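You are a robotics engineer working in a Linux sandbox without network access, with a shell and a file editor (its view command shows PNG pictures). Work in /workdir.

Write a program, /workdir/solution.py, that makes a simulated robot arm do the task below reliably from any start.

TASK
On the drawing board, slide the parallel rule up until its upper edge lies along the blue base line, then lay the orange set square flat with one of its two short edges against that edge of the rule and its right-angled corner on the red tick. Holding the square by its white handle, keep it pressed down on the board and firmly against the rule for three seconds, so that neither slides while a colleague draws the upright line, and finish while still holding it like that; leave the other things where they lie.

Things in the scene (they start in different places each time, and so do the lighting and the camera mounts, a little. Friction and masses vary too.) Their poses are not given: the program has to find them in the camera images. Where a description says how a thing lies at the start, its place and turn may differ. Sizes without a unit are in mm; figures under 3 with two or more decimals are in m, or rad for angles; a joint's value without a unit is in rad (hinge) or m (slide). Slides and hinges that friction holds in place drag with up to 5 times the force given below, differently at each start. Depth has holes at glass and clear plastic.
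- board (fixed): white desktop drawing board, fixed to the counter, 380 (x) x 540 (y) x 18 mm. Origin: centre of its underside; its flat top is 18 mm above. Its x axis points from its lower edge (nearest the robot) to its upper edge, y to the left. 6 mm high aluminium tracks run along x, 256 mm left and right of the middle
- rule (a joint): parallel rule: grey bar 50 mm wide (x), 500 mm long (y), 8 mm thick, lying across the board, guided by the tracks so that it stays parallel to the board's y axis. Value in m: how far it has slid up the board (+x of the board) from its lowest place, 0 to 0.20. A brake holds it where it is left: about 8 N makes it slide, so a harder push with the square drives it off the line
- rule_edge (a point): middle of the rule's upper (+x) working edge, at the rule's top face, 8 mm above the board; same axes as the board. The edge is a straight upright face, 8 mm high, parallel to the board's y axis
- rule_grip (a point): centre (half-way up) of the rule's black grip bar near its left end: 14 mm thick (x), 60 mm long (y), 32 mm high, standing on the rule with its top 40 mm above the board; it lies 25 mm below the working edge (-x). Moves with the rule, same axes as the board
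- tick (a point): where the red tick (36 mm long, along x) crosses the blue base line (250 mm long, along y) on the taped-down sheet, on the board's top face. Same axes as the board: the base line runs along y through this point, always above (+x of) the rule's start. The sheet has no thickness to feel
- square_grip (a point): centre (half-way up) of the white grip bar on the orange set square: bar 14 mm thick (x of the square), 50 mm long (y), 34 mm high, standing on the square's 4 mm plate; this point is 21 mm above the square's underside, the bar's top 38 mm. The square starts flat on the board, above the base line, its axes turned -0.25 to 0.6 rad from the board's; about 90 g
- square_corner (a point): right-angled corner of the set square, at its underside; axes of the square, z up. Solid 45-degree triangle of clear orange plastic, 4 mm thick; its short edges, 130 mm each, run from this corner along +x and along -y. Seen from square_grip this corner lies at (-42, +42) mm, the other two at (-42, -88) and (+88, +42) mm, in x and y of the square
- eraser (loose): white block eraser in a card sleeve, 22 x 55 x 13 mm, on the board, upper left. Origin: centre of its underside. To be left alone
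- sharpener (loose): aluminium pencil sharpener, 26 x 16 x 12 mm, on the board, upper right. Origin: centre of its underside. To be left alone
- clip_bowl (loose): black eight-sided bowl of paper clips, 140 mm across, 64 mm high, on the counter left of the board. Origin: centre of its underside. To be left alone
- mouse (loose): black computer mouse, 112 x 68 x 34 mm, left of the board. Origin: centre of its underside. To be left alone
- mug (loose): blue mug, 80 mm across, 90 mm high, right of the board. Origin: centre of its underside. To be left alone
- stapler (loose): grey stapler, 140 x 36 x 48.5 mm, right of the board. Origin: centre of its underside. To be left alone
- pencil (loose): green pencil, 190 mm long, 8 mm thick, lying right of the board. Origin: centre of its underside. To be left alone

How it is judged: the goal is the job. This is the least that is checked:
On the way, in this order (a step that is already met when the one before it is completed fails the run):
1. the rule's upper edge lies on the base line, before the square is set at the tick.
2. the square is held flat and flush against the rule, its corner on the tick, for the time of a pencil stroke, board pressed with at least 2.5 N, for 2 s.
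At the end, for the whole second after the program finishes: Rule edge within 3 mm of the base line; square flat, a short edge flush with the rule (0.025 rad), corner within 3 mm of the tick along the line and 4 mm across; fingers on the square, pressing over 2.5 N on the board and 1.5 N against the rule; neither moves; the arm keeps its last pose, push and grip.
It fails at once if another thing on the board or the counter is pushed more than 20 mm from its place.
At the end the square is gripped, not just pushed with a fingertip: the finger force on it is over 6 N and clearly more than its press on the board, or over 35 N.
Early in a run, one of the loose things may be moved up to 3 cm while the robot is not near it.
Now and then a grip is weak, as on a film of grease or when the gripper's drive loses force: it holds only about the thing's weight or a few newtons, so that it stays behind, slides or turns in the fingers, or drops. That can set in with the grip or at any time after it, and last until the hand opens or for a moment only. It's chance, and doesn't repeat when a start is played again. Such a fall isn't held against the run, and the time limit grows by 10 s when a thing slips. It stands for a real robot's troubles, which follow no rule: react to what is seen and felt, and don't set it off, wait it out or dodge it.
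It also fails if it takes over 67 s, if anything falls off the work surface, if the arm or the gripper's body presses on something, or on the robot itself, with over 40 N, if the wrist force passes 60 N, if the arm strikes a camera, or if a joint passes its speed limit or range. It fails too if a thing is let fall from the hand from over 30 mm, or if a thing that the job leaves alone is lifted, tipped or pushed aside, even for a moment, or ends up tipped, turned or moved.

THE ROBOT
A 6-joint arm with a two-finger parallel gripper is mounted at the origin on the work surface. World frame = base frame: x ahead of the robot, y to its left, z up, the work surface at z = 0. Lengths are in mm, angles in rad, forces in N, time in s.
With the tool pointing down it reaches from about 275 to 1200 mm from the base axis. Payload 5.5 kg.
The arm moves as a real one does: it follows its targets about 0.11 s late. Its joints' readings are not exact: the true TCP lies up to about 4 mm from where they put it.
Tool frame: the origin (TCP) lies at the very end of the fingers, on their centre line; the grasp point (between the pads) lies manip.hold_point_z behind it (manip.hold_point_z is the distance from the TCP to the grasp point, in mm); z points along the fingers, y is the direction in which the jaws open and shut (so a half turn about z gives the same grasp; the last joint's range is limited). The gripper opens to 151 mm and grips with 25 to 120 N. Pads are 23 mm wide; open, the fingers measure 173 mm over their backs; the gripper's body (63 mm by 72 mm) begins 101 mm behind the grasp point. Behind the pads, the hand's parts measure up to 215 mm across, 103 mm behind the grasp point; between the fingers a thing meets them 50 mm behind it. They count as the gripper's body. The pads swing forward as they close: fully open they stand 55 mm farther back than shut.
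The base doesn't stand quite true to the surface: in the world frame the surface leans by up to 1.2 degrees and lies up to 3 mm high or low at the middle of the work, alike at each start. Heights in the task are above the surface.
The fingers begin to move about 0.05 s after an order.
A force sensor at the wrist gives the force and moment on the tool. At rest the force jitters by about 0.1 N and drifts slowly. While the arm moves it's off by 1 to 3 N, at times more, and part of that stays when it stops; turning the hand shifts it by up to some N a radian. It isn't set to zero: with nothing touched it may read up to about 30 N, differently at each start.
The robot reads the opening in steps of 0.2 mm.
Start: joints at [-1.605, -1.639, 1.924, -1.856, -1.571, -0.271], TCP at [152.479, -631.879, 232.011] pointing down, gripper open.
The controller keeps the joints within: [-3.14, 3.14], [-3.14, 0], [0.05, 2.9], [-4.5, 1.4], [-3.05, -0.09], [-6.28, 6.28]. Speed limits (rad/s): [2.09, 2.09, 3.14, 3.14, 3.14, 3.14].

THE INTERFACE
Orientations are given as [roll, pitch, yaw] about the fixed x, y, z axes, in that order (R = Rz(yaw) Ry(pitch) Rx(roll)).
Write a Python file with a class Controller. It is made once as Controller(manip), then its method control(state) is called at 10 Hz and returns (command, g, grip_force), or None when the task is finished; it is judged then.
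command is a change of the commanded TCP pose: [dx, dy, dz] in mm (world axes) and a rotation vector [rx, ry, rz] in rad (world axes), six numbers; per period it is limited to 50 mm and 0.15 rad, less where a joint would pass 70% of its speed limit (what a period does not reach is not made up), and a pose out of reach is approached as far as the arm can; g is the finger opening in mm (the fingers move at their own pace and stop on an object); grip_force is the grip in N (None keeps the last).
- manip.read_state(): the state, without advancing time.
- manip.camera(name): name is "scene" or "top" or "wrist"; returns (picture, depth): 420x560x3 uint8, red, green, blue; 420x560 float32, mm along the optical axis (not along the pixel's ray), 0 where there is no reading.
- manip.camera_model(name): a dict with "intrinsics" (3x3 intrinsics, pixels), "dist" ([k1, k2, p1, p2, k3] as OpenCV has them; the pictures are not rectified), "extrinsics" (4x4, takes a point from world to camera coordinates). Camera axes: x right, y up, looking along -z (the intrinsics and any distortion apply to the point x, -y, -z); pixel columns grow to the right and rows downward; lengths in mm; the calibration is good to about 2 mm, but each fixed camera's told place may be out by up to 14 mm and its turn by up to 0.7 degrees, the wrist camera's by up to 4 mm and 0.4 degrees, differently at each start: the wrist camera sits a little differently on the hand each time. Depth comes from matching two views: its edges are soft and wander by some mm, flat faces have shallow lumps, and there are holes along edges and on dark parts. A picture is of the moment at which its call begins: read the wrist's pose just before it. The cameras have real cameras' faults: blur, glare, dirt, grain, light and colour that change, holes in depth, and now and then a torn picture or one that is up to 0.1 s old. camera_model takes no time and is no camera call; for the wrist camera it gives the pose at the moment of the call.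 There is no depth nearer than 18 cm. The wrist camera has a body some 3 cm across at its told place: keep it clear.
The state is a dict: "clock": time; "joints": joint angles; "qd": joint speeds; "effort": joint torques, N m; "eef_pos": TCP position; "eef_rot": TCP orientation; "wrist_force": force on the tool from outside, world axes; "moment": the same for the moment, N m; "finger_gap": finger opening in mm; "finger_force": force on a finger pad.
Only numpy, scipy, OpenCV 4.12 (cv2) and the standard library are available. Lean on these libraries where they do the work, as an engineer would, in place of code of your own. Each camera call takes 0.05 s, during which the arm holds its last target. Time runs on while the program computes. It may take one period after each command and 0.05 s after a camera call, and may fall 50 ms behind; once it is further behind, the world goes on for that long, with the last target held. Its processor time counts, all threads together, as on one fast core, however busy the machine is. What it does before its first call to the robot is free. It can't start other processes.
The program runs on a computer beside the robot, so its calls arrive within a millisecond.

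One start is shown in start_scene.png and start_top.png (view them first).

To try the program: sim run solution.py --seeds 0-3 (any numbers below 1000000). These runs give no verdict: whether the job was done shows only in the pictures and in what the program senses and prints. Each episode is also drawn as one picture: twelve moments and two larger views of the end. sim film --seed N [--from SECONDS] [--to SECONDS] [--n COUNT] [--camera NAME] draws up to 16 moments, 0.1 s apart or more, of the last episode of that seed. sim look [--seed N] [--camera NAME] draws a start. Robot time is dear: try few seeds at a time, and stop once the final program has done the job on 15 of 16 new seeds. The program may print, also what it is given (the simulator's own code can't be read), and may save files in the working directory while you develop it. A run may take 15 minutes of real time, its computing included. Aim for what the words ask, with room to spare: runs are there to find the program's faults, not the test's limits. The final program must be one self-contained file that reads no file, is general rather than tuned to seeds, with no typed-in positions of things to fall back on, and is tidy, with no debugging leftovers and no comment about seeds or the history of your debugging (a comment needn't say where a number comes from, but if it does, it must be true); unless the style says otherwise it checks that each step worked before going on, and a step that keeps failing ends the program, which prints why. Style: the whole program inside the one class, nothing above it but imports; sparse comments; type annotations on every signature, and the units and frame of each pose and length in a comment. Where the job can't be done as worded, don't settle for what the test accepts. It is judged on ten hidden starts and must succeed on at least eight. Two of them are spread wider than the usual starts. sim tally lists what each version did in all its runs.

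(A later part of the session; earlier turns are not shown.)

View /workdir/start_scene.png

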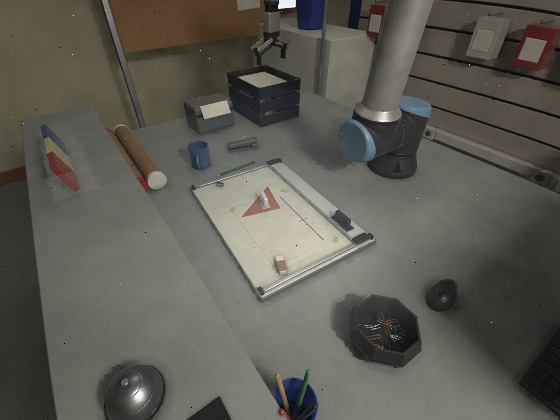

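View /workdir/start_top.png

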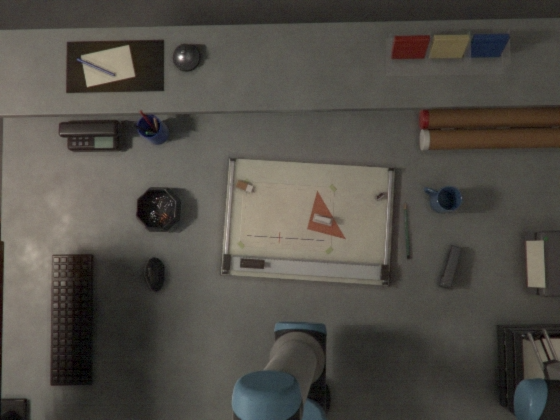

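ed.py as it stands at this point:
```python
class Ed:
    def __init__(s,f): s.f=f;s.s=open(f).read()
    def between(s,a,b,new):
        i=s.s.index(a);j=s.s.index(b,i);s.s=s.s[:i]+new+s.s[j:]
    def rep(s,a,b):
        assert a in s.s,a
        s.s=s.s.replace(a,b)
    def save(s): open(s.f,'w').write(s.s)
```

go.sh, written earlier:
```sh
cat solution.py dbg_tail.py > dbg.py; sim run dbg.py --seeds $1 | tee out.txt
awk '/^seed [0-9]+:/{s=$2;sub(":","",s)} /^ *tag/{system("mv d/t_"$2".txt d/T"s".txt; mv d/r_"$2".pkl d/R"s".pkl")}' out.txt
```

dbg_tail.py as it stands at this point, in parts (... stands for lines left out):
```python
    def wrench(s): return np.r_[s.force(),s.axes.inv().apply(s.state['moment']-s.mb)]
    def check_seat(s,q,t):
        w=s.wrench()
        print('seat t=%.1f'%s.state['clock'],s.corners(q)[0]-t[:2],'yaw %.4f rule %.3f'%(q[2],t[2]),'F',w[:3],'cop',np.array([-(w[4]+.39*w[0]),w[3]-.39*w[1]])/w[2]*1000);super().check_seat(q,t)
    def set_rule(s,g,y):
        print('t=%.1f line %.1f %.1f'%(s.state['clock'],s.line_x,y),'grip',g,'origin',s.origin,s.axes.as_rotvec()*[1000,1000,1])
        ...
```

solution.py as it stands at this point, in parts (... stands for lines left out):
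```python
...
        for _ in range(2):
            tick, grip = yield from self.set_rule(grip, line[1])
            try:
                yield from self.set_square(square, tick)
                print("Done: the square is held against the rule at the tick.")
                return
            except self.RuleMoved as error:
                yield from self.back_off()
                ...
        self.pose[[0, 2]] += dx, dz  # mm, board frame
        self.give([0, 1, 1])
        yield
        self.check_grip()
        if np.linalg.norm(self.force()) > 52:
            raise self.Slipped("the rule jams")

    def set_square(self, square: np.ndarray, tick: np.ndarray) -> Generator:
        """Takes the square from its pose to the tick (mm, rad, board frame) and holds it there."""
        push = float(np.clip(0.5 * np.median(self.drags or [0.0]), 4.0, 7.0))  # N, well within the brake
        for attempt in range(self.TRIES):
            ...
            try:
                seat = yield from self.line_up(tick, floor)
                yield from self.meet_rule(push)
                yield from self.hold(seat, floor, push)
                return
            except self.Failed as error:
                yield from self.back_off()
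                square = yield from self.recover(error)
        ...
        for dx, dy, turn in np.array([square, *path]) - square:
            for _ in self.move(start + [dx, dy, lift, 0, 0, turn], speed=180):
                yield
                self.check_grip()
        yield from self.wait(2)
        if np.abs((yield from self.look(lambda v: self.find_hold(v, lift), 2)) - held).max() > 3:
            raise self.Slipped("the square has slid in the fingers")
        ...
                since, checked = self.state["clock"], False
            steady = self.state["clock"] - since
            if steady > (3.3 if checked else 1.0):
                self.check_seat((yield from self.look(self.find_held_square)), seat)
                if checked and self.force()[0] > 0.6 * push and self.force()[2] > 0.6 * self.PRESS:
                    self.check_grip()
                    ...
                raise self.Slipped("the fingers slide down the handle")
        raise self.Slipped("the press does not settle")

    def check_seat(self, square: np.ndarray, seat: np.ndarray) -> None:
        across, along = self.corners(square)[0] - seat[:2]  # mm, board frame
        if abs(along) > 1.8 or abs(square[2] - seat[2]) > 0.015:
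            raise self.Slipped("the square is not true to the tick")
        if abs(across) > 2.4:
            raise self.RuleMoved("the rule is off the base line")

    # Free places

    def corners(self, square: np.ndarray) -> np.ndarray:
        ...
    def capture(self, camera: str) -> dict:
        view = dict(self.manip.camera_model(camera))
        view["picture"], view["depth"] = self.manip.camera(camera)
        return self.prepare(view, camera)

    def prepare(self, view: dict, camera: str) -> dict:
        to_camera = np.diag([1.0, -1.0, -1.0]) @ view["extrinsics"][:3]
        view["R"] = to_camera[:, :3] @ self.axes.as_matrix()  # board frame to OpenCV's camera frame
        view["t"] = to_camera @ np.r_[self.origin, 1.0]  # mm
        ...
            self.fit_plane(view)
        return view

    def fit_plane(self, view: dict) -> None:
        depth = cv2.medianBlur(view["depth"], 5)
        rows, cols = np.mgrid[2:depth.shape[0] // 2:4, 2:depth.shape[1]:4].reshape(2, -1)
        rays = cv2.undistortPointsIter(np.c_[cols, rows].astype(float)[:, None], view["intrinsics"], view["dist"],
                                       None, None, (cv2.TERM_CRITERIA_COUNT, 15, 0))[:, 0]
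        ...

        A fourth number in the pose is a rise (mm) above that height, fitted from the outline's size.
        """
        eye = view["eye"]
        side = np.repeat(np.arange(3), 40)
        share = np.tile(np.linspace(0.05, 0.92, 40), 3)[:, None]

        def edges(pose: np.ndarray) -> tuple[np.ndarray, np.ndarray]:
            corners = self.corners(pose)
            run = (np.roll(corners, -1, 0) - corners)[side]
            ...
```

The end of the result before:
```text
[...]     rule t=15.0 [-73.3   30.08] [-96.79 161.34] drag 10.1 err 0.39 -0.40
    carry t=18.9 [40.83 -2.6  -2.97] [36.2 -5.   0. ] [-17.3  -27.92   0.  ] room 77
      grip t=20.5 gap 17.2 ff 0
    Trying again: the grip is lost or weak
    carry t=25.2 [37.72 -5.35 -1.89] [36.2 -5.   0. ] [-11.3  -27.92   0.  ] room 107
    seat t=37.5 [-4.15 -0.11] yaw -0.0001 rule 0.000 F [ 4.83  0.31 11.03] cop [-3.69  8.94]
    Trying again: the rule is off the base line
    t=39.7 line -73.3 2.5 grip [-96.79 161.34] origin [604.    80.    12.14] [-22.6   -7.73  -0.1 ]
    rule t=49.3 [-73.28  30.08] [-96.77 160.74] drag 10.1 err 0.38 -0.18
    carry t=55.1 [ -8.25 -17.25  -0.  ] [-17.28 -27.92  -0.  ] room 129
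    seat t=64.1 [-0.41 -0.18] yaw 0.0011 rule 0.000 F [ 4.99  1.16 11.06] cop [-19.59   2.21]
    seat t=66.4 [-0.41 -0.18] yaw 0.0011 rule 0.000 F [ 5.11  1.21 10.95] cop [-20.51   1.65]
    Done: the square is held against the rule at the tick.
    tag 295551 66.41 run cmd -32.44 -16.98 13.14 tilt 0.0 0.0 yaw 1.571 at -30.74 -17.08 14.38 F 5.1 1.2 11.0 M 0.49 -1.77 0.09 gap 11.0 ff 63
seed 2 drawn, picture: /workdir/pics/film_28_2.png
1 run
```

```bash
cd /workdir; python3 - <<'E'
from ed import Ed
e=Ed('solution.py')
e.rep('''                yield from self.set_square(square, tick)
                print("Done: the square is held against the rule at the tick.")
''','''                across, along = yield from self.set_square(square, tick)
                push, _, press = self.force()
                print(f"Done: the corner is {along:+.1f} mm along and {across:+.1f} mm across the line from the "
                      f"tick, with {press:.1f} N on the board and {push:.1f} N on the rule.")
''')
e.rep('"""Takes the square from its pose to the tick (mm, rad, board frame) and holds it there."""','"""Holds the square at the tick; returns its corner\'s offset from it (mm, rad, board frame)."""')
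e.rep('''                yield from self.hold(seat, floor, push)
                return
''','''                return (yield from self.hold(seat, floor, push))
''')
e.rep('''                self.check_seat((yield from self.look(self.find_held_square)), seat)''','''                offset = self.check_seat((yield from self.look(self.find_held_square)), seat)''')
e.rep('''                    self.check_grip()
                    return
''','''                    self.check_grip()
                    return offset
''')
e.rep('''seat: np.ndarray) -> None:
        across, along = self.corners(square)[0] - seat[:2]  # mm, board frame
''','''seat: np.ndarray) -> tuple[float, float]:
        """Offset of the square's corner from its seat (mm, rad, board frame); raises if too large."""
        across, along = self.corners(square)[0] - seat[:2]
''')
e.rep('''            raise self.RuleMoved("the rule is off the base line")
''','''            raise self.RuleMoved("the rule is off the base line")
        return across, along
''')
e.rep('''        return self.prepare(view, camera)

    def prepare(self, view: dict, camera: str) -> dict:
''','')
e.rep('''        return np.dstack''','') if False else None
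e.rep('''        def edges(pose''','''        def edges(pose''')
e.rep('''        eye = view["eye"]
''','''        eye = view["eye"]  # mm, board frame, as are the poses
''')
e.rep('''    def fit_plane(self, view: dict) -> None:
''','''    def fit_plane(self, view: dict) -> None:
        """Adds the board's plane and the points of low things on it (mm, board frame) to a view."""
''')
e.save()
e=Ed('dbg_tail.py');e.rep(';super().check_seat(q,t)',';return super().check_seat(q,t)');e.save()
E
cat solution.py | sed -n '1,400p'
```

```bash
cd /workdir; sed -n '400,$p' solution.py; bash go.sh 10-13
```

```text
from contextlib import suppress
from typing import Any, Callable, Generator, Iterator, Optional, Sequence

import cv2
import numpy as np
from scipy import ndimage
from scipy.optimize import least_squares
from scipy.spatial import cKDTree
from scipy.spatial.transform import Rotation


class Controller:
    """Slides the rule onto the base line, then holds the set square against it at the tick.

    Units: mm, rad, N, s. Unless marked otherwise, everything is in the board frame: origin
    near the middle of the board's top face, x up the board, y to the left, z out of it.
    A hand pose is the TCP's [x, y, z, tilt about x, tilt about y, yaw]; a square pose is
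    [x, y, yaw] of its grip.
    """

    class Failed(Exception):
        """A step did not work."""

    class Slipped(Failed):
        """A thing is not, or no longer, held as it should be."""

    class RuleMoved(Exception):
        """The rule has been driven off the base line."""

    BOARD_HALF = (190.0, 260.0)  # mm, board frame: half size of the white face
    BOARD_TOP = 18.0  # mm above the counter
    TRIANGLE = np.array([[-42.0, 42.0], [-42.0, -88.0], [88.0, 42.0]])  # mm, square frame
    PLATE = 4.0  # mm, thickness of the square
    BAR = 14.0  # mm, thickness of both grip bars
    GRIP_TO_EDGE = 25.0  # mm along board x, from the rule's grip to its working edge
    FOOT_TOP = 10.0  # mm above the board: the black foot of the rule's grip
    TICK_HALF = 18.0  # mm along board x
    OPEN = 44.0  # mm between the pads
    PAD_STIFFNESS = 17.0  # N per mm of opening
    HOVER_Z, CLEAR_Z, RULE_Z, SQUARE_Z = 70.0, 54.0, 20.0, 14.0  # mm, TCP above the board
    SKIM, LIFT = 3.0, 19.0  # mm, carried square above the board: on a free way, over loose things
    SURVEY = (-60.0, -30.0, 190.0)  # mm, board frame: TCP place with the whole board in sight
    FLEX = np.array([[0.149, 0.088], [0.088, 0.084]])  # mm/N: how the arm gives in board x and z
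    PRESS = 11.0  # N on the board
    TRIES = 4

    def __init__(self, manip: Any) -> None:
        self.manip = manip
        self.state = manip.read_state()
        self.origin = np.zeros(3)  # mm, world frame: origin of the board frame
        self.axes = Rotation.identity()  # board axes in the world frame
        self.flip = Rotation.from_euler("x", np.pi)
        turn = Rotation.from_euler("xyz", self.state["eef_rot"]) * self.flip
        self.pose = np.r_[self.state["eef_pos"], turn.as_euler("XYZ")]  # commanded hand pose
        self.gap, self.squeeze = float(self.state["finger_gap"]), 60.0  # mm, N
        self.bias = np.zeros(3)  # N, world axes
        self.obstacles = np.empty((0, 2))  # mm, board frame
        self.line_x = 0.0  # mm, board frame: the base line as last seen
        self.drags: list[float] = []  # N, felt while the rule slides
        self.job = self.run()

    def control(self, state: dict) -> Optional[tuple]:
        self.state = state
        place, turn = self.world_pose()
        try:
            next(self.job)
        except StopIteration:
            return None
        except self.Failed as error:
            print(f"Stopped: {error}")
            return None
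        new_place, new_turn = self.world_pose()
        return np.r_[new_place - place, (new_turn * turn.inv()).as_rotvec()], self.gap, self.squeeze

    # The job

    def run(self) -> Generator:
        self.rebase((yield from self.look(self.find_board, 17, "top")))
        yield from self.move(self.pose + [0, 0, 30, 0, 0, 0])
        self.gap = self.OPEN
        self.rebase((yield from self.look_from(self.hand(*self.SURVEY, 0), self.find_frame)))
        grip, line, square = yield from self.look_from(
            self.hand(*self.SURVEY, 0), lambda v: (*self.find_rule_and_line(v), self.find_square(v)), 8)
        self.line_x = line[0]
        if self.corners(square)[:, 0].min() < self.line_x + self.TICK_HALF + 3:
            square = yield from self.park_square(square)
        for _ in range(2):
            tick, grip = yield from self.set_rule(grip, line[1])
            try:
                across, along = yield from self.set_square(square, tick)
                push, _, press = self.force()
                print(f"Done: the corner is {along:+.1f} mm along and {across:+.1f} mm across the line from the "
                      f"tick, with {press:.1f} N on the board and {push:.1f} N on the rule.")
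                return
            except self.RuleMoved as error:
                yield from self.back_off()
                square = yield from self.recover(error)
        raise self.Failed("the rule does not stay on the base line")

    def park_square(self, square: np.ndarray) -> Generator:
        """Moves the square out of the rule's way; returns its new pose (mm, rad, board frame)."""
        for _ in range(self.TRIES):
            try:
                square = yield from self.grip_square(square, np.pi)
                spot = self.parking_spot(square)
                yield from self.carry(square, [np.r_[spot, square[2]]])
                yield from self.release()
                return np.r_[spot, square[2]]
            except self.Slipped as error:
                square = np.r_[(yield from self.recover(error))[:2], square[2]]
        raise self.Failed("the square could not be moved out of the rule's way")

    def set_rule(self, grip: np.ndarray, line_y: float) -> Generator:
        """From the rule's grip and the line's middle, to the tick and the moved grip (mm, board frame)."""
        for _ in range(self.TRIES):
            above = self.hand(grip[0], grip[1] + 40, self.HOVER_Z, -np.pi / 2)
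            grip = yield from self.look_from(above, lambda v: self.find_grip(v, grip, 65), 2)
            edge = None
            try:
                yield from self.grasp(self.hand(*grip, self.RULE_Z, -np.pi / 2), 70)
                edge = yield from self.slide_rule()
            except self.Slipped as error:
                print(f"Trying again: {error}")
            grip = self.tcp()[:2]
            yield from self.release()
            if edge is None:
                continue
            # Seen from straight above, the rule should hide half of the tick; its shadow may add a little.
            above = self.hand(self.line_x, line_y + 100, self.HOVER_Z, -np.pi / 2)
            mark = yield from self.look_from(above, lambda v: self.find_tick(v, (self.line_x, line_y), 110))
            self.line_x = mark[0]
            misses = np.abs([edge - mark[0], mark[2] - mark[0]])
            if misses.min() < 1.5 and misses.max() < 4:
                return mark[:2], grip
            print("Trying again: the rule is not on the line")
        raise self.Failed("the rule could not be set on the base line")

    def slide_rule(self) -> Generator:
        """Brings the held rule to the line; returns its edge's x (mm, board frame)."""
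        sense = 0.0
        for _ in range(6):
            edge = yield from self.look(self.find_held_edge)
            if self.line_x - edge > 6:
                with suppress(self.Failed):  # the line may lie out of sight
                    band = (max(edge + 2, self.line_x - 12), self.line_x + 12)
                    self.line_x = yield from self.look(lambda v: self.find_line(v, band)[0])
            way = self.line_x - edge
            if abs(way) < (0.4 if np.sign(way) == sense else 0.9):
                return edge
            # A long stroke stops short, with the line still in sight.
            goal = self.tcp()[0] + (way - 9 if way > 18 else way)
            if np.sign(way) != sense:
                sense = np.sign(way)
                yield from self.take_up_drag(sense)
            way = goal - self.tcp()[0]
            if way * sense > 0:
                for step in np.diff(np.r_[0, self.ramp(abs(way) / 70, 0.4), 1, 1]) * way:
                    yield from self.nudge_rule(step, 0.0)
                    self.drags.append(abs(self.force()[0]))
        raise self.Slipped("the rule does not follow the hand")

    def take_up_drag(self, sense: float) -> Generator:
        """Loads the arm the way it flexes until the rule slides, so that it does not bear down."""
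        start = self.tcp()[0]
        for _ in range(50):
            if sense * (self.tcp()[0] - start) > 0.7:
                for _ in range(2):
                    yield from self.nudge_rule(0.0, 0.0)
                return
            yield from self.nudge_rule(*(3.0 * sense * self.FLEX[0]))
        raise self.Slipped("the rule does not move")

    def nudge_rule(self, dx: float, dz: float) -> Generator:
        self.pose[[0, 2]] += dx, dz  # mm, board frame
        self.give([0, 1, 1])
        yield
        self.check_grip()
        if np.linalg.norm(self.force()) > 52:
            raise self.Slipped("the rule jams")

    def set_square(self, square: np.ndarray, tick: np.ndarray) -> Generator:
        """Holds the square at the tick; returns its corner's offset from it (mm, rad, board frame)."""
        push = float(np.clip(0.5 * np.median(self.drags or [0.0]), 4.0, 7.0))  # N, well within the brake
        for attempt in range(self.TRIES):
            near = tick - self.TRIANGLE[0] + [14 + 6 * attempt, -16]  # mm, board frame: tick in sight
            try:
                square = yield from self.grip_square(square, 2 * np.pi)
                goal = np.r_[near, square[2] + self.nearest_yaw(np.pi / 2) - self.pose[5]]
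                floor = yield from self.carry(square, self.way_to(square, goal))
            except self.Slipped as error:
                square = yield from self.recover(error)
                continue
            try:
                seat = yield from self.line_up(tick, floor)
                yield from self.meet_rule(push)
                return (yield from self.hold(seat, floor, push))
            except self.Failed as error:
                yield from self.back_off()
                square = yield from self.recover(error)
        raise self.Failed("the square could not be held at the tick")

    def grip_square(self, square: np.ndarray, period: float) -> Generator:
        """Grips the square and returns its pose (mm, rad, board frame). Period pi: either way round."""
        yaw = self.nearest_yaw(square[2] + np.pi / 2, period)
        back = 55 * np.array([np.cos(yaw), np.sin(yaw)])  # mm, board frame: fingers out of the way
        above = self.hand(*(square[:2] - back), self.HOVER_Z + 15, yaw)
        square = yield from self.look_from(above, self.find_square)
        yaw = self.nearest_yaw(square[2] + np.pi / 2, period)
        yield from self.grasp(self.hand(*square[:2], self.SQUARE_Z, yaw), 60)
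        return square

    def carry(self, square: np.ndarray, path: list[np.ndarray]) -> Generator:
        """Takes the square through poses and sets it down; returns the TCP's z (mm, rad, board frame)."""
        lift = self.SKIM if self.clearance(self.swept([square, *path])).min() > 30 else self.LIFT
        held = yield from self.look(lambda v: self.find_hold(v, 0.0), 2)
        start = self.pose.copy()
        for dx, dy, turn in np.array([square, *path]) - square:
            for _ in self.move(start + [dx, dy, lift, 0, 0, turn], speed=180):
                yield
                self.check_grip()
        yield from self.wait(2)
        if np.abs((yield from self.look(lambda v: self.find_hold(v, lift), 2)) - held).max() > 3:
            raise self.Slipped("the square has slid in the fingers")
        if not (yield from self.touch_down(20, self.SQUARE_Z - 2.5)):
            raise self.Slipped("the fingers slide down the handle")
        return self.pose[2]

    def touch_down(self, speed: float, lowest: float) -> Generator:
        """Lowers the TCP at up to speed mm/s to lowest (mm, board frame); True if it feels the board."""
        yield from self.tare()
        while self.force()[2] < 3.5:
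            if self.pose[2] < lowest:
                return False
            self.pose[2] -= np.clip((self.pose[2] - self.SQUARE_Z - 1) / 3, 0.25, speed / 10)
            yield
        self.pose[2] = self.tcp()[2]
        return True

    def back_off(self) -> Generator:
        yield from self.move(np.r_[self.tcp() + [25, 0, 0.5], self.pose[3:]], speed=80)  # mm, board frame

    def recover(self, error: Exception) -> Generator:
        """Sets the square down if still held and lets go; returns its likely pose (mm, rad, board frame)."""
        print(f"Trying again: {error}")
        yield from self.wait(2)
        if 5 < self.state["finger_gap"] < self.BAR + 6 and self.pose[2] > self.SQUARE_Z + 2:
            yield from self.touch_down(8, self.SQUARE_Z + 1)
        yield from self.release()
        return self.square_in_hand()

    def line_up(self, tick: np.ndarray, floor: float) -> Generator:
        """Puts the corner just short of the tick; returns its seat (mm, rad, board frame)."""
        self.pose[2] = floor + 1.2
        yield from self.wait(2)
        self.check_grip()
        square, seat = yield from self.look(lambda v: (self.find_held_square(v, 1.2), self.find_seat(v, tick)))
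        shift = seat[:2] + [1.8, 0] - self.corners(np.r_[square[:2], seat[2]])[0]
        yield from self.move(self.pose + [*shift, 0, 0, 0, seat[2] - square[2]], speed=70)
        yield from self.wait(2)
        if self.force()[0] < 2:  # not yet touching the rule
            yield from self.tare()
        self.pose[2] = floor + 0.15
        return seat

    def meet_rule(self, push: float) -> Generator:
        """Comes up to the rule before pressing down, so that friction does not take the push (N)."""
        for _ in range(55):
            force = self.force()
            if force[0] > push - 1.2:
                return
            self.pose[[0, 2]] += -0.15, 0.02 * max(0.0, force[2] - 1)
            yield
            self.check_grip()
        raise self.Slipped("the rule is not felt")

    def hold(self, seat: np.ndarray, floor: float, push: float) -> Generator:
        """Presses down and, with push N, on the rule until all has been steady for over 3 s.

        The seat and floor, the TCP's z with the square just touching, are in mm in the board frame.
        """
        since, checked = self.state["clock"], False
        for _ in range(120):
            error = self.force()[[0, 2]] - [push, self.PRESS]
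            if abs(error[0]) > 0.3 * push or abs(error[1]) > 2.5:
                since, checked = self.state["clock"], False
            steady = self.state["clock"] - since
            if steady > (3.3 if checked else 1.0):
                offset = self.check_seat((yield from self.look(self.find_held_square)), seat)
                if checked and self.force()[0] > 0.6 * push and self.force()[2] > 0.6 * self.PRESS:
                    self.check_grip()
                    return offset
                checked = True
                continue
            # The press is built up slowly, lest its share in x drive the rule away.
            limit = np.array([0.035, 0.075])  # mm per period in board x and z
            step = 0.2 * self.FLEX[0] * error[0] + np.clip(0.2 * self.FLEX[1] * error[1], -limit, limit)
            self.pose[[0, 2]] += step * (0.3 if checked else 1.0)
            yield
            self.check_grip()
            if self.tcp()[2] < floor - 1.5:
                raise self.Slipped("the fingers slide down the handle")
        raise self.Slipped("the press does not settle")

    def check_seat(self, square: np.ndarray, seat: np.ndarray) -> tuple[float, float]:
        """Offset of the square's corner from its seat (mm, rad, board frame); raises if too large."""
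        across, along = self.corners(square)[0] - seat[:2]
        if abs(along) > 1.8 or abs(square[2] - seat[2]) > 0.015:
            raise self.Slipped("the square is not true to the tick")
        if abs(across) > 2.4:
            raise self.RuleMoved("the rule is off the base line")
        return across, along

    # Free places

    def corners(self, square: np.ndarray) -> np.ndarray:
        """The square's corners (mm, board frame), the right-angled one first."""
        c, s = np.cos(square[2]), np.sin(square[2])
        return square[:2] + self.TRIANGLE @ np.array([[c, s], [-s, c]])

    def swept(self, path: Sequence[np.ndarray]) -> np.ndarray:
        """Points that the square's outline passes on its way through poses (mm, rad, board frame)."""
        corners = np.array([self.corners(pose) for pose in np.linspace(path[:-1], path[1:], 20).reshape(-1, 3)])
        return np.linspace(corners, np.roll(corners, 1, axis=1), 12).reshape(-1, 2)

    def clearance(self, points: np.ndarray) -> np.ndarray:
        """Distance from points to the tracks or the nearest thing above the line (mm, board frame)."""
        things = cKDTree(self.obstacles[self.obstacles[:, 0] > self.line_x + 15])
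        return np.minimum(things.query(points)[0], self.BOARD_HALF[1] - 15 - np.abs(points[..., 1]))

    def parking_spot(self, square: np.ndarray) -> np.ndarray:
        """Nearest free place (mm, board frame) for the grip with the square well above the line."""
        outline = np.unique(self.swept([square, square]), axis=0)
        least = self.line_x + self.TICK_HALF + 12 - outline[:, 0].min()
        shifts = self.grid((least, least + 25), (-120, 121), 10).reshape(-1, 2)
        room = self.clearance(outline + shifts[:, None]).min(1)
        cost = np.linalg.norm(shifts, axis=1) + 10 * np.maximum(0, 45 - room)
        return square[:2] + shifts[cost.argmin()]

    def way_to(self, start: np.ndarray, goal: np.ndarray) -> list[np.ndarray]:
        """Square poses (mm, rad, board frame) leading to the goal without swinging over the rule."""
        reach = np.linalg.norm(self.TRIANGLE, axis=1).max()
        spots = self.grid((self.line_x + reach + 12, self.line_x + reach + 60), (-150, 151), 5).reshape(-1, 2)
        cost = 1.1 * np.linalg.norm(spots - start[:2], axis=1) + np.linalg.norm(spots - goal[:2], axis=1)
        spot = spots[(cost + 10 * np.maximum(0, reach + 35 - self.clearance(spots))).argmin()]
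        before, after = np.r_[spot, start[2]], np.r_[spot, goal[2]]
        for path in ([goal], [after, goal]):
            points = self.swept([start, *path])
            if points[:, 0].min() > self.line_x + 10 and self.clearance(points).min() > 30:
                return path
        return [before, after, goal]

    # Arm and hand

    def world_pose(self) -> tuple[np.ndarray, Rotation]:
        """Commanded TCP place (mm) and orientation in the world frame."""
        turn = self.axes * Rotation.from_euler("XYZ", self.pose[3:]) * self.flip
        return self.origin + self.axes.apply(self.pose[:3]), turn

    def rebase(self, frame: np.ndarray) -> None:
        """Takes a new board frame (origin in mm, rotation vector; world frame); the hand stays put."""
        place, turn = self.world_pose()
        self.origin, self.axes = frame[:3], Rotation.from_rotvec(frame[3:])
        to_board = self.axes.inv()
        self.pose = np.r_[to_board.apply(place - self.origin), (to_board * turn * self.flip).as_euler("XYZ")]

    def tcp(self) -> np.ndarray:
        """Measured TCP place (mm, board frame)."""
        return self.axes.inv().apply(self.state["eef_pos"] - self.origin)

    def nearest_yaw(self, yaw: float, period: float = 2 * np.pi) -> float:
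        """The nearest equivalent yaw (rad, board frame) within the last joint's range."""
        turns = (yaw - self.pose[5]) % period + period * np.arange(-2, 2)
        turns = turns[np.abs(self.state["joints"][5] - turns) < 5.8]
        return self.pose[5] + turns[np.abs(turns).argmin()]

    def hand(self, x: float, y: float, z: float, yaw: float) -> np.ndarray:
        """Hand pose (mm, rad, board frame) pointing straight at the board."""
        return np.array([x, y, z, 0.0, 0.0, self.nearest_yaw(yaw)])

    def square_in_hand(self) -> np.ndarray:
        """Square pose (mm, rad, board frame) when held with its right angle towards the camera."""
        return np.r_[self.tcp()[:2], self.pose[5] - np.pi / 2]

    @staticmethod
    def ramp(cruise: float, blend: float) -> np.ndarray:
        """Share of the way after each period: cruise s at full speed, eased over blend s."""
        speed = np.convolve(np.ones(max(1, int(np.ceil(10 * cruise)))), np.hanning(round(10 * blend) + 2)[1:-1])
        return np.cumsum(speed) / speed.sum()

    def move(self, goal: np.ndarray, speed: float = 350.0) -> Iterator[None]:
        """Straight move to a hand pose at up to speed mm/s."""
        start, way = self.pose.copy(), goal - self.pose
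        cruise = max(np.linalg.norm(way[:3]) / speed, np.linalg.norm(way[3:]) / 1.4)
        for share in self.ramp(cruise, 0.5 if cruise > 0.3 else 0.3):
            self.pose = start + share * way
            yield

    @staticmethod
    def wait(periods: int) -> Iterator[None]:
        for _ in range(periods):
```

```text
        for _ in range(periods):
            yield

    def tare(self) -> Generator:
        readings = []
        for _ in range(3):
            yield
            readings.append(self.state["wrist_force"])
        self.bias = np.mean(readings, axis=0)

    def force(self) -> np.ndarray:
        """Force on the tool since the last tare (N, board axes)."""
        return self.axes.inv().apply(self.state["wrist_force"] - self.bias)

    def give(self, along: Sequence[float]) -> None:
        """Yields a little to the force along the chosen board axes."""
        self.pose[:3] += np.clip(0.012 * self.force(), -0.5, 0.5) * along

    def grasp(self, goal: np.ndarray, squeeze: float) -> Generator:
        """Comes down over a grip bar to a hand pose and closes on it with squeeze N."""
        yield from self.move(np.r_[goal[:2], self.CLEAR_Z, goal[3:]])
        self.bias = self.state["wrist_force"]
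        for _ in self.move(goal, speed=70):
            yield
            if self.force()[2] > 12:
                raise self.Slipped("the fingers met something on the way down")
        self.gap, self.squeeze = 27.0, 25.0
        yield from self.tare()
        for gap in (23.0, 20.0, 17.0, 14.0, 11.0, 0.0):  # mm
            self.gap = gap
            self.give([1, 1, 1])
            yield
        self.squeeze = squeeze
        for _ in range(3):
            self.give([1, 1, 1])
            yield
        self.check_grip()

    def check_grip(self) -> None:
        force = self.state["finger_force"]
        if abs(self.state["finger_gap"] + force / self.PAD_STIFFNESS - self.BAR) > 4 or force < 0.6 * self.squeeze:
            raise self.Slipped("the grip is lost or weak")

    def release(self) -> Generator:
        """Takes the load off the arm, opens and rises clear of the grip bars."""
        yield from self.move(np.r_[self.tcp(), self.pose[3:]])
        self.gap = self.OPEN
        yield from self.wait(3)
        yield from self.move(np.r_[self.pose[:2], self.HOVER_Z, self.pose[3:]], speed=200)

    # Pictures

    def look_from(self, pose: np.ndarray, find: Callable[[dict], Any], tolerance: float = 1.2) -> Generator:
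        """Looks from a hand pose or, failing that, from other places near it."""
        error = None
        for dy, dz in ((0, 0), (30, -0.2 * pose[2]), (-30, 30)):  # mm, board frame
            goal = pose + [0, dy, dz, 0, 0, 0]
            if not np.allclose(goal, self.pose):
                yield from self.move(goal)
                yield from self.wait(2)
            try:
                return (yield from self.look(find, tolerance))
            except self.Failed as failure:
                error = failure
        raise error

    def look(self, find: Callable[[dict], Any], tolerance: float = 1.2, camera: str = "wrist") -> Generator:
        """Returns what find makes of the pictures, once two of them agree within tolerance mm."""
        seen, error = [], self.Failed("the pictures do not agree")
        for _ in range(7):
            try:
                found = find(self.capture(camera))
                numbers = np.hstack(found if isinstance(found, tuple) else [found])
                if any(np.abs(numbers - other).max() < tolerance for other in seen):
                    return found
                seen.append(numbers)
            except self.Failed as failure:
                error = failure
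            yield
        raise error

    def capture(self, camera: str) -> dict:
        view = dict(self.manip.camera_model(camera))
        view["picture"], view["depth"] = self.manip.camera(camera)
        to_camera = np.diag([1.0, -1.0, -1.0]) @ view["extrinsics"][:3]
        view["R"] = to_camera[:, :3] @ self.axes.as_matrix()  # board frame to OpenCV's camera frame
        view["t"] = to_camera @ np.r_[self.origin, 1.0]  # mm
        view["eye"] = -view["R"].T @ view["t"]  # mm, board frame
        view["plane"] = np.zeros(3)  # the board as this view has it: z = plane . (x, y, 1)
        if camera == "wrist":
            self.fit_plane(view)
        return view

    def fit_plane(self, view: dict) -> None:
        """Adds the board's plane and the points of low things on it (mm, board frame) to a view."""
        depth = cv2.medianBlur(view["depth"], 5)
        rows, cols = np.mgrid[2:depth.shape[0] // 2:4, 2:depth.shape[1]:4].reshape(2, -1)
        rays = cv2.undistortPointsIter(np.c_[cols, rows].astype(float)[:, None], view["intrinsics"], view["dist"],
                                       None, None, (cv2.TERM_CRITERIA_COUNT, 15, 0))[:, 0]
        reading = depth[rows, cols]
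        points = ((np.c_[rays, np.ones(len(rays))] * reading[:, None] - view["t"]) @ view["R"])[reading > 0]
        terms = np.c_[points[:, :2], np.ones(len(points))]
        inside = (np.abs(points[:, :2]) < np.subtract(self.BOARD_HALF, 30)).all(1)
        if inside.sum() < 300:
            raise self.Failed("the wrist camera has no depth on the board")
        plane = np.array([0, 0, np.median(points[inside, 2])])
        for band in (6, 4, 3, 2, 2):  # mm
            flat = inside & (np.abs(points[:, 2] - terms @ plane) < band)
            plane = np.linalg.lstsq(terms[flat], points[flat, 2], rcond=None)[0]
        height = points[:, 2] - terms @ plane
        view["plane"], view["raised"] = plane, points[(height > 6) & (height < 25), :2]

    @staticmethod
    def grid(xs: Sequence[float], ys: Sequence[float], step: float) -> np.ndarray:
        """Points (mm, board frame) over the given ranges; x runs down the rows."""
        return np.stack(np.meshgrid(np.arange(*xs, step), np.arange(*ys, step), indexing="ij"), -1).astype(float)

    def sample(self, view: dict, xy: np.ndarray, height: Any = 0.0, layer: str = "picture") -> np.ndarray:
        """A view's values at points (mm, board frame) at a height above the board; 0 out of sight."""
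        z = xy @ view["plane"][:2] + view["plane"][2] + height
        seen = np.dstack([xy, z]) @ view["R"].T + view["t"]
        x, y = seen[..., 0] / seen[..., 2], seen[..., 1] / seen[..., 2]
        k1, k2, p1, p2, k3 = view["dist"]
        r = x * x + y * y
        scale = 1 + r * (k1 + r * (k2 + r * k3)) + 2 * (p1 * y + p2 * x)
        lens = view["intrinsics"]
        pixels = np.dstack([x * scale + p2 * r, y * scale + p1 * r]) * lens.diagonal()[:2] + lens[:2, 2]
        blend = cv2.INTER_LINEAR if layer == "picture" else cv2.INTER_NEAREST
        return cv2.remap(view[layer].astype(np.float32), pixels.astype(np.float32), None, blend)

    def balanced(self, view: dict, xy: np.ndarray, height: Any = 0.0) -> np.ndarray:
        """Like sample, with the colours scaled so that the board is 1."""
        board = self.sample(view, self.grid((-100, 160), (-220, 220), 8)).reshape(-1, 3)
        light = board.sum(1)
        white = np.median(board[light >= np.median(light[light > 0])], axis=0)
        return self.sample(view, xy, height) / white

    def find_board(self, view: dict) -> np.ndarray:
        """Rough board frame (mm, rotation vector; world frame): a bright, raised rectangle."""
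        xy = self.grid((100, 1150), (-760, 760), 8)  # mm, world frame
        depth = self.sample(view, xy, self.BOARD_TOP, "depth")
        expected = xy @ view["R"][2, :2] + self.BOARD_TOP * view["R"][2, 2] + view["t"][2]
        height = (1 - depth / expected) * view["eye"][2]
        low = np.abs(height) < 55
        if not low.any():
            raise self.Failed("the top camera has no depth on the counter")
        light = np.log(self.sample(view, xy, self.BOARD_TOP).max(2) + 20)
        cue = low * (height / self.BOARD_TOP + 2 * np.maximum(light, np.median(light[low]) - 0.2))

        def mean_under(mask: np.ndarray) -> np.ndarray:
            kernel = (mask / mask.sum()).astype(np.float32)
            total, cover = (cv2.filter2D(layer.astype(np.float32), -1, kernel, borderType=cv2.BORDER_CONSTANT)
                            for layer in (cue, low))
            return total / np.where(cover > 0.6, cover, np.nan)

        offsets = self.grid((-320, 321), (-360, 361), 8)
        best = (0.0, 0.0, 0.0, 0.0)
        for yaw in np.arange(-0.6, 0.61, 0.05):
            c, s = np.cos(yaw), np.sin(yaw)
            beyond = (np.abs(offsets @ np.array([[c, -s], [s, c]])) - self.BOARD_HALF).max(2)
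            score = np.nan_to_num(mean_under(np.abs(beyond + 30) < 30) - mean_under(np.abs(beyond - 18) < 18))
            best = max(best, (score.max(), *xy.reshape(-1, 2)[score.argmax()], yaw))
        if best[0] < 0.7:
            raise self.Failed("the drawing board is not in sight")
        return np.array([best[1], best[2], self.BOARD_TOP, 0.0, 0.0, best[3]])

    def find_frame(self, view: dict) -> np.ndarray:
        """Board frame (mm, rotation vector; world frame) trued to its face and the base line."""
        a, b, c = view["plane"]
        turn = Rotation.from_euler("XYZ", [b, -a, self.find_rule_and_line(view)[1][2]])
        return np.r_[self.origin + self.axes.apply([0, 0, c]), (self.axes * turn).as_rotvec()]

    def find_rule_and_line(self, view: dict) -> tuple[np.ndarray, np.ndarray]:
        """The rule's grip, sought over the board's left half, and the base line above the rule."""
        half_x, half_y = self.BOARD_HALF
        grip = self.find_grip(view, (-half_x / 2, half_y / 2), 160)
        return grip, self.find_line(view, (grip[0] + self.GRIP_TO_EDGE + 10, half_x - 50))

    def find_line(self, view: dict, xs: Sequence[float]) -> np.ndarray:
        """The base line's middle [x, y] and turn (mm, rad, board frame), sought within xs."""
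        xy = self.grid((xs[0] - 5, xs[1] + 5), (-230, 230), 1)
        colour = self.balanced(view, xy)
        dark = cv2.morphologyEx(colour[..., 1], cv2.MORPH_BLACKHAT, np.ones((9, 1), np.uint8))
        blue = cv2.blur(colour[..., 2] - colour[..., 1], (9, 1))
        paper = ndimage.uniform_filter1d(self.redness(colour), 15, axis=0) < 0.15
        ink = paper & (dark > 0.1) & (xy[..., 0] > xs[0]) & (xy[..., 0] < xs[1])
        (x, y), weight = xy[ink].T, (dark * np.maximum(blue, 0.01))[ink]
        if len(x) < 30:
            raise self.Failed("the base line is not in sight")
        best = (0.0, 0.0, 0.0)
        for slope in np.arange(-0.15, 0.15, 0.005):
            votes, bins = np.histogram(x - slope * y, np.arange(-250, 250), weights=weight)
            votes = ndimage.gaussian_filter1d(votes, 1)
            best = max(best, (votes.max(), slope, bins[votes.argmax()] + 0.5))
        fit = best[1:]
        for _ in range(3):
            on = np.abs(x - np.polyval(fit, y)) < 2.5
            if on.sum() < 30:
                raise self.Failed("the base line is not in sight")
            fit = np.polyfit(y[on], x[on], 1, w=np.sqrt(dark[ink][on]))
        if blue[ink][on].mean() < 0.01:
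            raise self.Failed("no blue line is in sight")
        middle = np.percentile(y[on], [5, 95]).mean()
        return np.array([np.polyval(fit, middle), middle, -np.arctan(fit[0])])

    def find_tick(self, view: dict, near: Sequence[float], reach: float) -> np.ndarray:
        """The tick's middle [x, y] and its lowest x in sight (mm, board frame), within reach of near."""
        xy = self.grid((near[0] - 32, near[0] + 32), (near[1] - reach, near[1] + reach), 0.5)
        colour = self.balanced(view, xy)
        red = cv2.morphologyEx(self.redness(colour), cv2.MORPH_TOPHAT, np.ones((1, 19), np.uint8))
        across = ndimage.gaussian_filter1d(np.median(red[np.abs(xy[:, 0, 0] - near[0] - 9) < 9], axis=0), 1)
        column = int(across.argmax())
        if across[column] < 0.04:
            raise self.Failed("the red tick is not in sight")
        along = red[:, max(column - 2, 0):column + 3].mean(1)
        row = int(ndimage.uniform_filter1d(along, 24).argmax())
        along = ndimage.grey_closing(along, 11)
        foot, top = self.span(xy[:, 0, 0], along, row, 0.4 * across[column])
        y = np.mean(self.span(xy[0, :, 1], across, column, across[column] / 2))
        return np.array([top - self.TICK_HALF, y, foot])

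    def span(self, places: np.ndarray, profile: np.ndarray, peak: int, level: float) -> tuple[float, float]:
        """The places (mm) on both sides of the peak at which the profile falls to the level."""
        low = np.flatnonzero(profile < level)
        if profile[peak] < level or not (low < peak).any() or not (low > peak).any():
            raise self.Failed("a mark has no clear outline")
        a, b = low[low < peak][-1], low[low > peak][0]
        return (np.interp(level, profile[[a, a + 1]], places[[a, a + 1]]),
                np.interp(level, profile[[b, b - 1]], places[[b, b - 1]]))

    @staticmethod
    def redness(colour: np.ndarray) -> np.ndarray:
        return (colour[..., 0] - colour[..., 1:].mean(-1)) / np.maximum(colour[..., 0], 0.4)

    def find_grip(self, view: dict, near: Sequence[float], reach: float) -> np.ndarray:
        """Middle [x, y] (mm, board frame) of the rule's black grip, within reach of near."""
        xy = self.grid((near[0] - reach, near[0] + reach), (near[1] - reach - 30, near[1] + reach + 30), 1)
        light = self.balanced(view, xy, self.FOOT_TOP).mean(2)
        inner = cv2.blur(light, (71, 27))
        flank, end = cv2.blur(light, (71, 7)), cv2.blur(light, (9, 27))
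        around = [ndimage.shift(flank, (d, 0), order=0) for d in (-28, 28)]
        around += [ndimage.shift(end, (0, d), order=0) for d in (-52, 52)]
        score = (np.min(around, axis=0) + np.mean(around, axis=0)) / 2 - inner
        peak = np.unravel_index(score.argmax(), score.shape)
        black = (light < inner[peak] + score[peak] / 3) & (np.abs(xy - xy[peak]) < [28, 52]).all(2)
        if score[peak] < 0.15 or black.sum() < 1200:
            raise self.Failed("the rule's grip is not in sight")
        return xy[black].mean(0)

    def find_held_edge(self, view: dict) -> float:
        """x (mm, board frame) of the held rule's edge, from the foot of its grip."""
        x, y = self.tcp()[:2]
        xy = self.grid((x - 32, x + 32), (y - 33, y - 20), 0.25)
        slope = ndimage.gaussian_filter1d(np.median(self.balanced(view, xy, self.FOOT_TOP).mean(2), axis=1), 3, order=1)
        xs = xy[:, 0, 0]
        lower = xs[np.where(np.abs(xs - x + 16) < 7, slope, 0).argmin()]
        upper = xs[np.where(np.abs(xs - lower - 32) < 4, slope, 0).argmax()]
        return (lower + upper) / 2 + self.GRIP_TO_EDGE

    def find_rule_turn(self, view: dict, tick: np.ndarray) -> float:
        """Turn (rad, board frame) along which the rule's edge beside the tick (mm) is sharpest."""
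        strip = self.grid((-12, 3), (-45, 125), 0.5)
        turns = np.arange(-0.04, 0.041, 0.002)
        sharpness = []
        for turn in turns:
            profile = self.sample(view, tick + strip @ np.array([[1, 0], [-turn, 1]])).mean((1, 2))
            sharpness.append(np.square(np.diff(profile)).sum())
        return turns[ndimage.gaussian_filter1d(sharpness, 1).argmax()]

    def find_seat(self, view: dict, near: np.ndarray) -> np.ndarray:
        """Where the square's corner belongs: the tick [x, y] and the rule's turn (mm, rad, board frame)."""
        tick = self.find_tick(view, near, 22)[:2]
        return np.r_[tick, self.find_rule_turn(view, tick)]

    def find_square(self, view: dict) -> np.ndarray:
        """Pose (mm, rad, board frame) of the square lying in full view; notes the things near it."""
        xy = self.grid((-190, 220), (-270, 270), 1.5)
        red = self.redness(self.balanced(view, xy, self.PLATE))
        level = max(0.06, np.sort(red, axis=None)[-1500] / 2)
        orange = cv2.morphologyEx((red > level).astype(np.uint8), cv2.MORPH_OPEN, np.ones((4, 4), np.uint8))
        labels, count = ndimage.label(cv2.dilate(orange, np.ones((3, 3), np.uint8)))
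        if not count:
            raise self.Failed("the set square is not in sight")
        blob = (labels == 1 + np.bincount(labels.ravel())[1:].argmax()) & (orange > 0)
        tips = cv2.minEnclosingTriangle(xy[blob].astype(np.float32)[:, None])[1][:, 0].astype(float)
        middle = tips.mean(0)
        inward = middle - tips[np.linalg.norm(tips - middle, axis=1).argmin()]
        square = self.fit_square(view, np.r_[middle, np.arctan2(inward[1], inward[0]) + np.pi / 4], 0.0)
        if square is None:
            raise self.Failed("the set square's outline is not clear")
        others = view["raised"][np.linalg.norm(view["raised"] - square[:2], axis=1) > 50]
        self.obstacles = np.unique(np.vstack([self.obstacles, 4 * np.round(others / 4)]), axis=0)
        return square

    def find_held_square(self, view: dict, height: float = 0.0, free: bool = False) -> np.ndarray:
        """Pose (mm, rad, board frame) of the square in the hand, height mm above the board."""
        for turn in (0.0, np.pi):
            guess = self.square_in_hand() + [0, 0, turn]
            square = self.fit_square(view, np.r_[guess, 0.0] if free else guess, height)
            if square is not None:
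                return square
        raise self.Slipped("the square does not sit in the fingers as it should")

    def find_hold(self, view: dict, height: float) -> np.ndarray:
        """Where the square's underside lies from the TCP (mm, board axes turned with the hand)."""
        x, y, _, rise = self.find_held_square(view, height, free=True)
        return Rotation.from_euler("z", -self.pose[5]).apply(
            [x, y, height + rise + view["plane"] @ [x, y, 1]] - self.tcp())

    def fit_square(self, view: dict, square: np.ndarray, height: float) -> Optional[np.ndarray]:
        """Refines a square pose on the orange outline, its underside height mm above the board.

        A fourth number in the pose is a rise (mm) above that height, fitted from the outline's size.
        """
        eye = view["eye"]  # mm, board frame, as are the poses
        side = np.repeat(np.arange(3), 40)
        share = np.tile(np.linspace(0.05, 0.92, 40), 3)[:, None]

        def edges(pose: np.ndarray) -> tuple[np.ndarray, np.ndarray]:
            corners = self.corners(pose)
            run = (np.roll(corners, -1, 0) - corners)[side]
            return corners[side] + share * run, run[:, ::-1] * [1, -1] / np.linalg.norm(run, axis=1)[:, None]

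        def misfit(pose: np.ndarray) -> np.ndarray:
            on_edge, outward = edges(pose)
            nearer = (eye[:2] - found) * pose[3:].sum() / (eye[2] - height)
            return ((found + nearer - on_edge) * outward).sum(1)[clear]

        for reach in (14, 5):  # mm to each side of an edge
            points, normals = edges(square)
            steps = np.arange(-reach, reach + 0.1, 0.25)
            # A side that faces the camera shows its lower edge, any other its upper edge.
            hidden = ((eye[:2] - points) * normals).sum(1) < 0
            colour = self.balanced(view, points[:, None] + steps[:, None] * normals[:, None],
                                   height + self.PLATE * hidden[:, None])
            red = self.redness(colour)
            at = ndimage.gaussian_filter1d(red, 4, axis=1, order=1).argmin(1)
            rows, inner, outer = np.arange(len(at)), np.maximum(at - 12, 0), np.minimum(at + 12, len(steps) - 1)
            clear = (red[rows, inner] > 0.08) & (red[rows, outer] < 0.4 * red[rows, inner])
            clear &= colour[rows, outer, 1] > colour[rows, inner, 1]
            found = points + steps[at, None] * normals
            if clear.sum() < 30:
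                return None
            fit = least_squares(misfit, square, loss="soft_l1", f_scale=0.3, x_scale="jac")
            square = fit.x
        good = np.bincount(side[clear][np.abs(fit.fun) < 1.5], minlength=3)
        if good.sum() < 0.6 * clear.sum() or np.sort(good)[1] < 6:
            return None
        return np.r_[square[:2], (square[2] + np.pi) % (2 * np.pi) - np.pi, square[3:]]
seed 10: ran (35.76 s, 0.86 s of it while the program computed)
  peaks (forces smoothed over 0.04 s; joint_speed as a share of its limit): {'wrist_N': 20.5, 'joint_speed': 0.55}
  printed:
    t=4.3 line -40.4 43.5 grip [-136.33  164.39] origin [556.    40.    17.36] [-15.17  -8.53  -0.08]
    rule t=14.8 [-35.35  62.98] [-62.65 162.8 ] drag 12.8 err 0.07 -0.19
    carry t=19.1 [45.56 52.83 -2.04] [74.16 35.   -2.04] [74.16 35.    0.  ] [20.65  4.98  0.  ] room 78
    seat t=31.6 [-1.21 -0.25] yaw -0.0003 rule 0.000 F [ 6.28  2.3  10.6 ] cop [-10.41 -23.41]
    seat t=33.8 [-1.16 -0.23] yaw -0.0005 rule 0.000 F [ 6.47  2.41 10.85] cop [-17.92 -26.51]
    Done: the corner is -0.2 mm along and -1.2 mm across the line from the tick, with 10.9 N on the board and 6.5 N on the rule.
    tag 278229 33.83 run cmd 0.91 17.09 13.19 tilt 0.0 0.0 yaw 1.570 at 2.79 17.03 14.55 F 6.5 2.4 10.9 M 0.65 -2.33 0.01 gap 10.3 ff 64
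seed 11: ran (34.27 s, 1.02 s of it while the program computed)
  peaks (forces smoothed over 0.04 s; joint_speed as a share of its limit): {'wrist_N': 20.74, 'joint_speed': 0.55}
  printed:
    t=4.7 line -43.3 -7.4 grip [-110.79  172.69] origin [564.    40.    13.38] [-24.7   -5.85  -0.11]
    rule t=15.1 [-41.72  21.65] [-63.47 176.99] drag 12.9 err 1.13 0.20
    carry t=19.9 [115.5   -7.14   1.35] [ 14.28 -36.35   0.  ] room 79
    seat t=30.0 [-0.09 -0.25] yaw 0.0019 rule 0.000 F [ 6.25  1.1  11.1 ] cop [-16.82  11.65]
    seat t=32.3 [-0.1  -0.26] yaw 0.0020 rule 0.000 F [ 6.19  1.15 11.02] cop [-11.34  10.52]
    Done: the corner is -0.3 mm along and -0.1 mm across the line from the tick, with 11.0 N on the board and 6.2 N on the rule.
    tag 268383 32.30 run cmd 0.11 -26.24 12.50 tilt 0.0 0.0 yaw -4.715 at 1.93 -26.37 13.74 F 6.2 1.1 11.0 M 0.56 -2.29 0.07 gap 11.0 ff 63
seed 12: ran (62.61 s, 1.06 s of it while the program computed)
  peaks (forces smoothed over 0.04 s; joint_speed as a share of its limit): {'wrist_N': 24.04, 'joint_speed': 0.49}
  printed:
      grip t=9.2 gap 13.4 ff 12
    Trying again: the grip is lost or weak
    carry t=13.9 [ 21.26 -11.54  -0.24] [ 40.12 -11.54  -0.24] room 116
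    Trying again: the fingers slide down the handle
    carry t=22.3 [ 39.6  -11.35  -0.25] [ 40.29 -11.35  -0.25] room 116
    t=25.7 line -51.8 -70.1 grip [-132.01  150.45] origin [676.   120.    16.41] [-17.56  -7.5   -0.08]
    rule t=37.5 [-52.68 -52.61] [-76.85 142.26] drag 16.9 err 1.08 0.88
    carry t=43.0 [ 39.56 -11.19  -0.25] [   3.32 -110.61    0.  ] room 46
      grip t=43.3 gap 13.6 ff 8
    Trying again: the grip is lost or weak
    carry t=48.0 [ 39.18 -10.93  -0.25] [   9.32 -110.61    0.  ] room 46
    seat t=58.2 [ 0.36 -0.05] yaw -0.0019 rule 0.000 F [ 6.88  2.2  10.79] cop [-0.66 -8.34]
    seat t=60.5 [ 0.37 -0.06] yaw -0.0016 rule 0.000 F [ 7.01  2.34 10.92] cop [ -2.71 -12.43]
    Done: the corner is -0.1 mm along and +0.4 mm across the line from the tick, with 10.9 N on the board and 7.0 N on the rule.
    tag 252427 60.48 run cmd -13.25 -91.16 12.82 tilt 0.0 0.0 yaw 1.574 at -11.25 -91.22 14.30 F 7.0 2.3 10.9 M 0.78 -2.70 -0.04 gap 10.3 ff 64
seed 13: ran (42.22 s, 0.92 s of it while the program computed)
  peaks (forces smoothed over 0.04 s; joint_speed as a share of its limit): {'wrist_N': 24.82, 'joint_speed': 0.52}
  printed:
    carry t=8.7 [ 41.63 -19.38  -0.5 ] [ 53.96 -19.38  -0.5 ] room 132
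    t=12.1 line -55.2 -36.7 grip [-139.4   150.92] origin [580.    56.    16.02] [-23.19 -10.98  -0.06]
    rule t=23.4 [-59.06 -14.12] [-80.11 152.21] drag 12.7 err 1.08 0.16
    carry t=28.8 [ 56.38 -20.69  -0.5 ] [ -3.06 -72.12  -0.  ] room 85
    seat t=38.0 [ 0.03 -0.2 ] yaw 0.0014 rule 0.000 F [ 5.94  2.92 11.18] cop [-0.6   7.68]
    seat t=40.2 [ 0.03 -0.22] yaw 0.0017 rule 0.000 F [ 6.38  3.46 11.01] cop [-8.96 -9.09]
    Done: the corner is -0.2 mm along and +0.0 mm across the line from the tick, with 11.0 N on the board and 6.4 N on the rule.
    tag 297204 40.23 run cmd -16.40 -53.98 13.08 tilt 0.0 0.0 yaw 1.569 at -14.52 -54.11 14.37 F 6.4 3.5 11.0 M 1.25 -2.39 0.08 gap 10.3 ff 64
seed 10 drawn, picture: /workdir/pics/film_32_10.png
seed 11 drawn, picture: /workdir/pics/film_32_11.png
seed 12 drawn, picture: /workdir/pics/film_32_12.png
seed 13 drawn, picture: /workdir/pics/film_32_13.png
4 run
```

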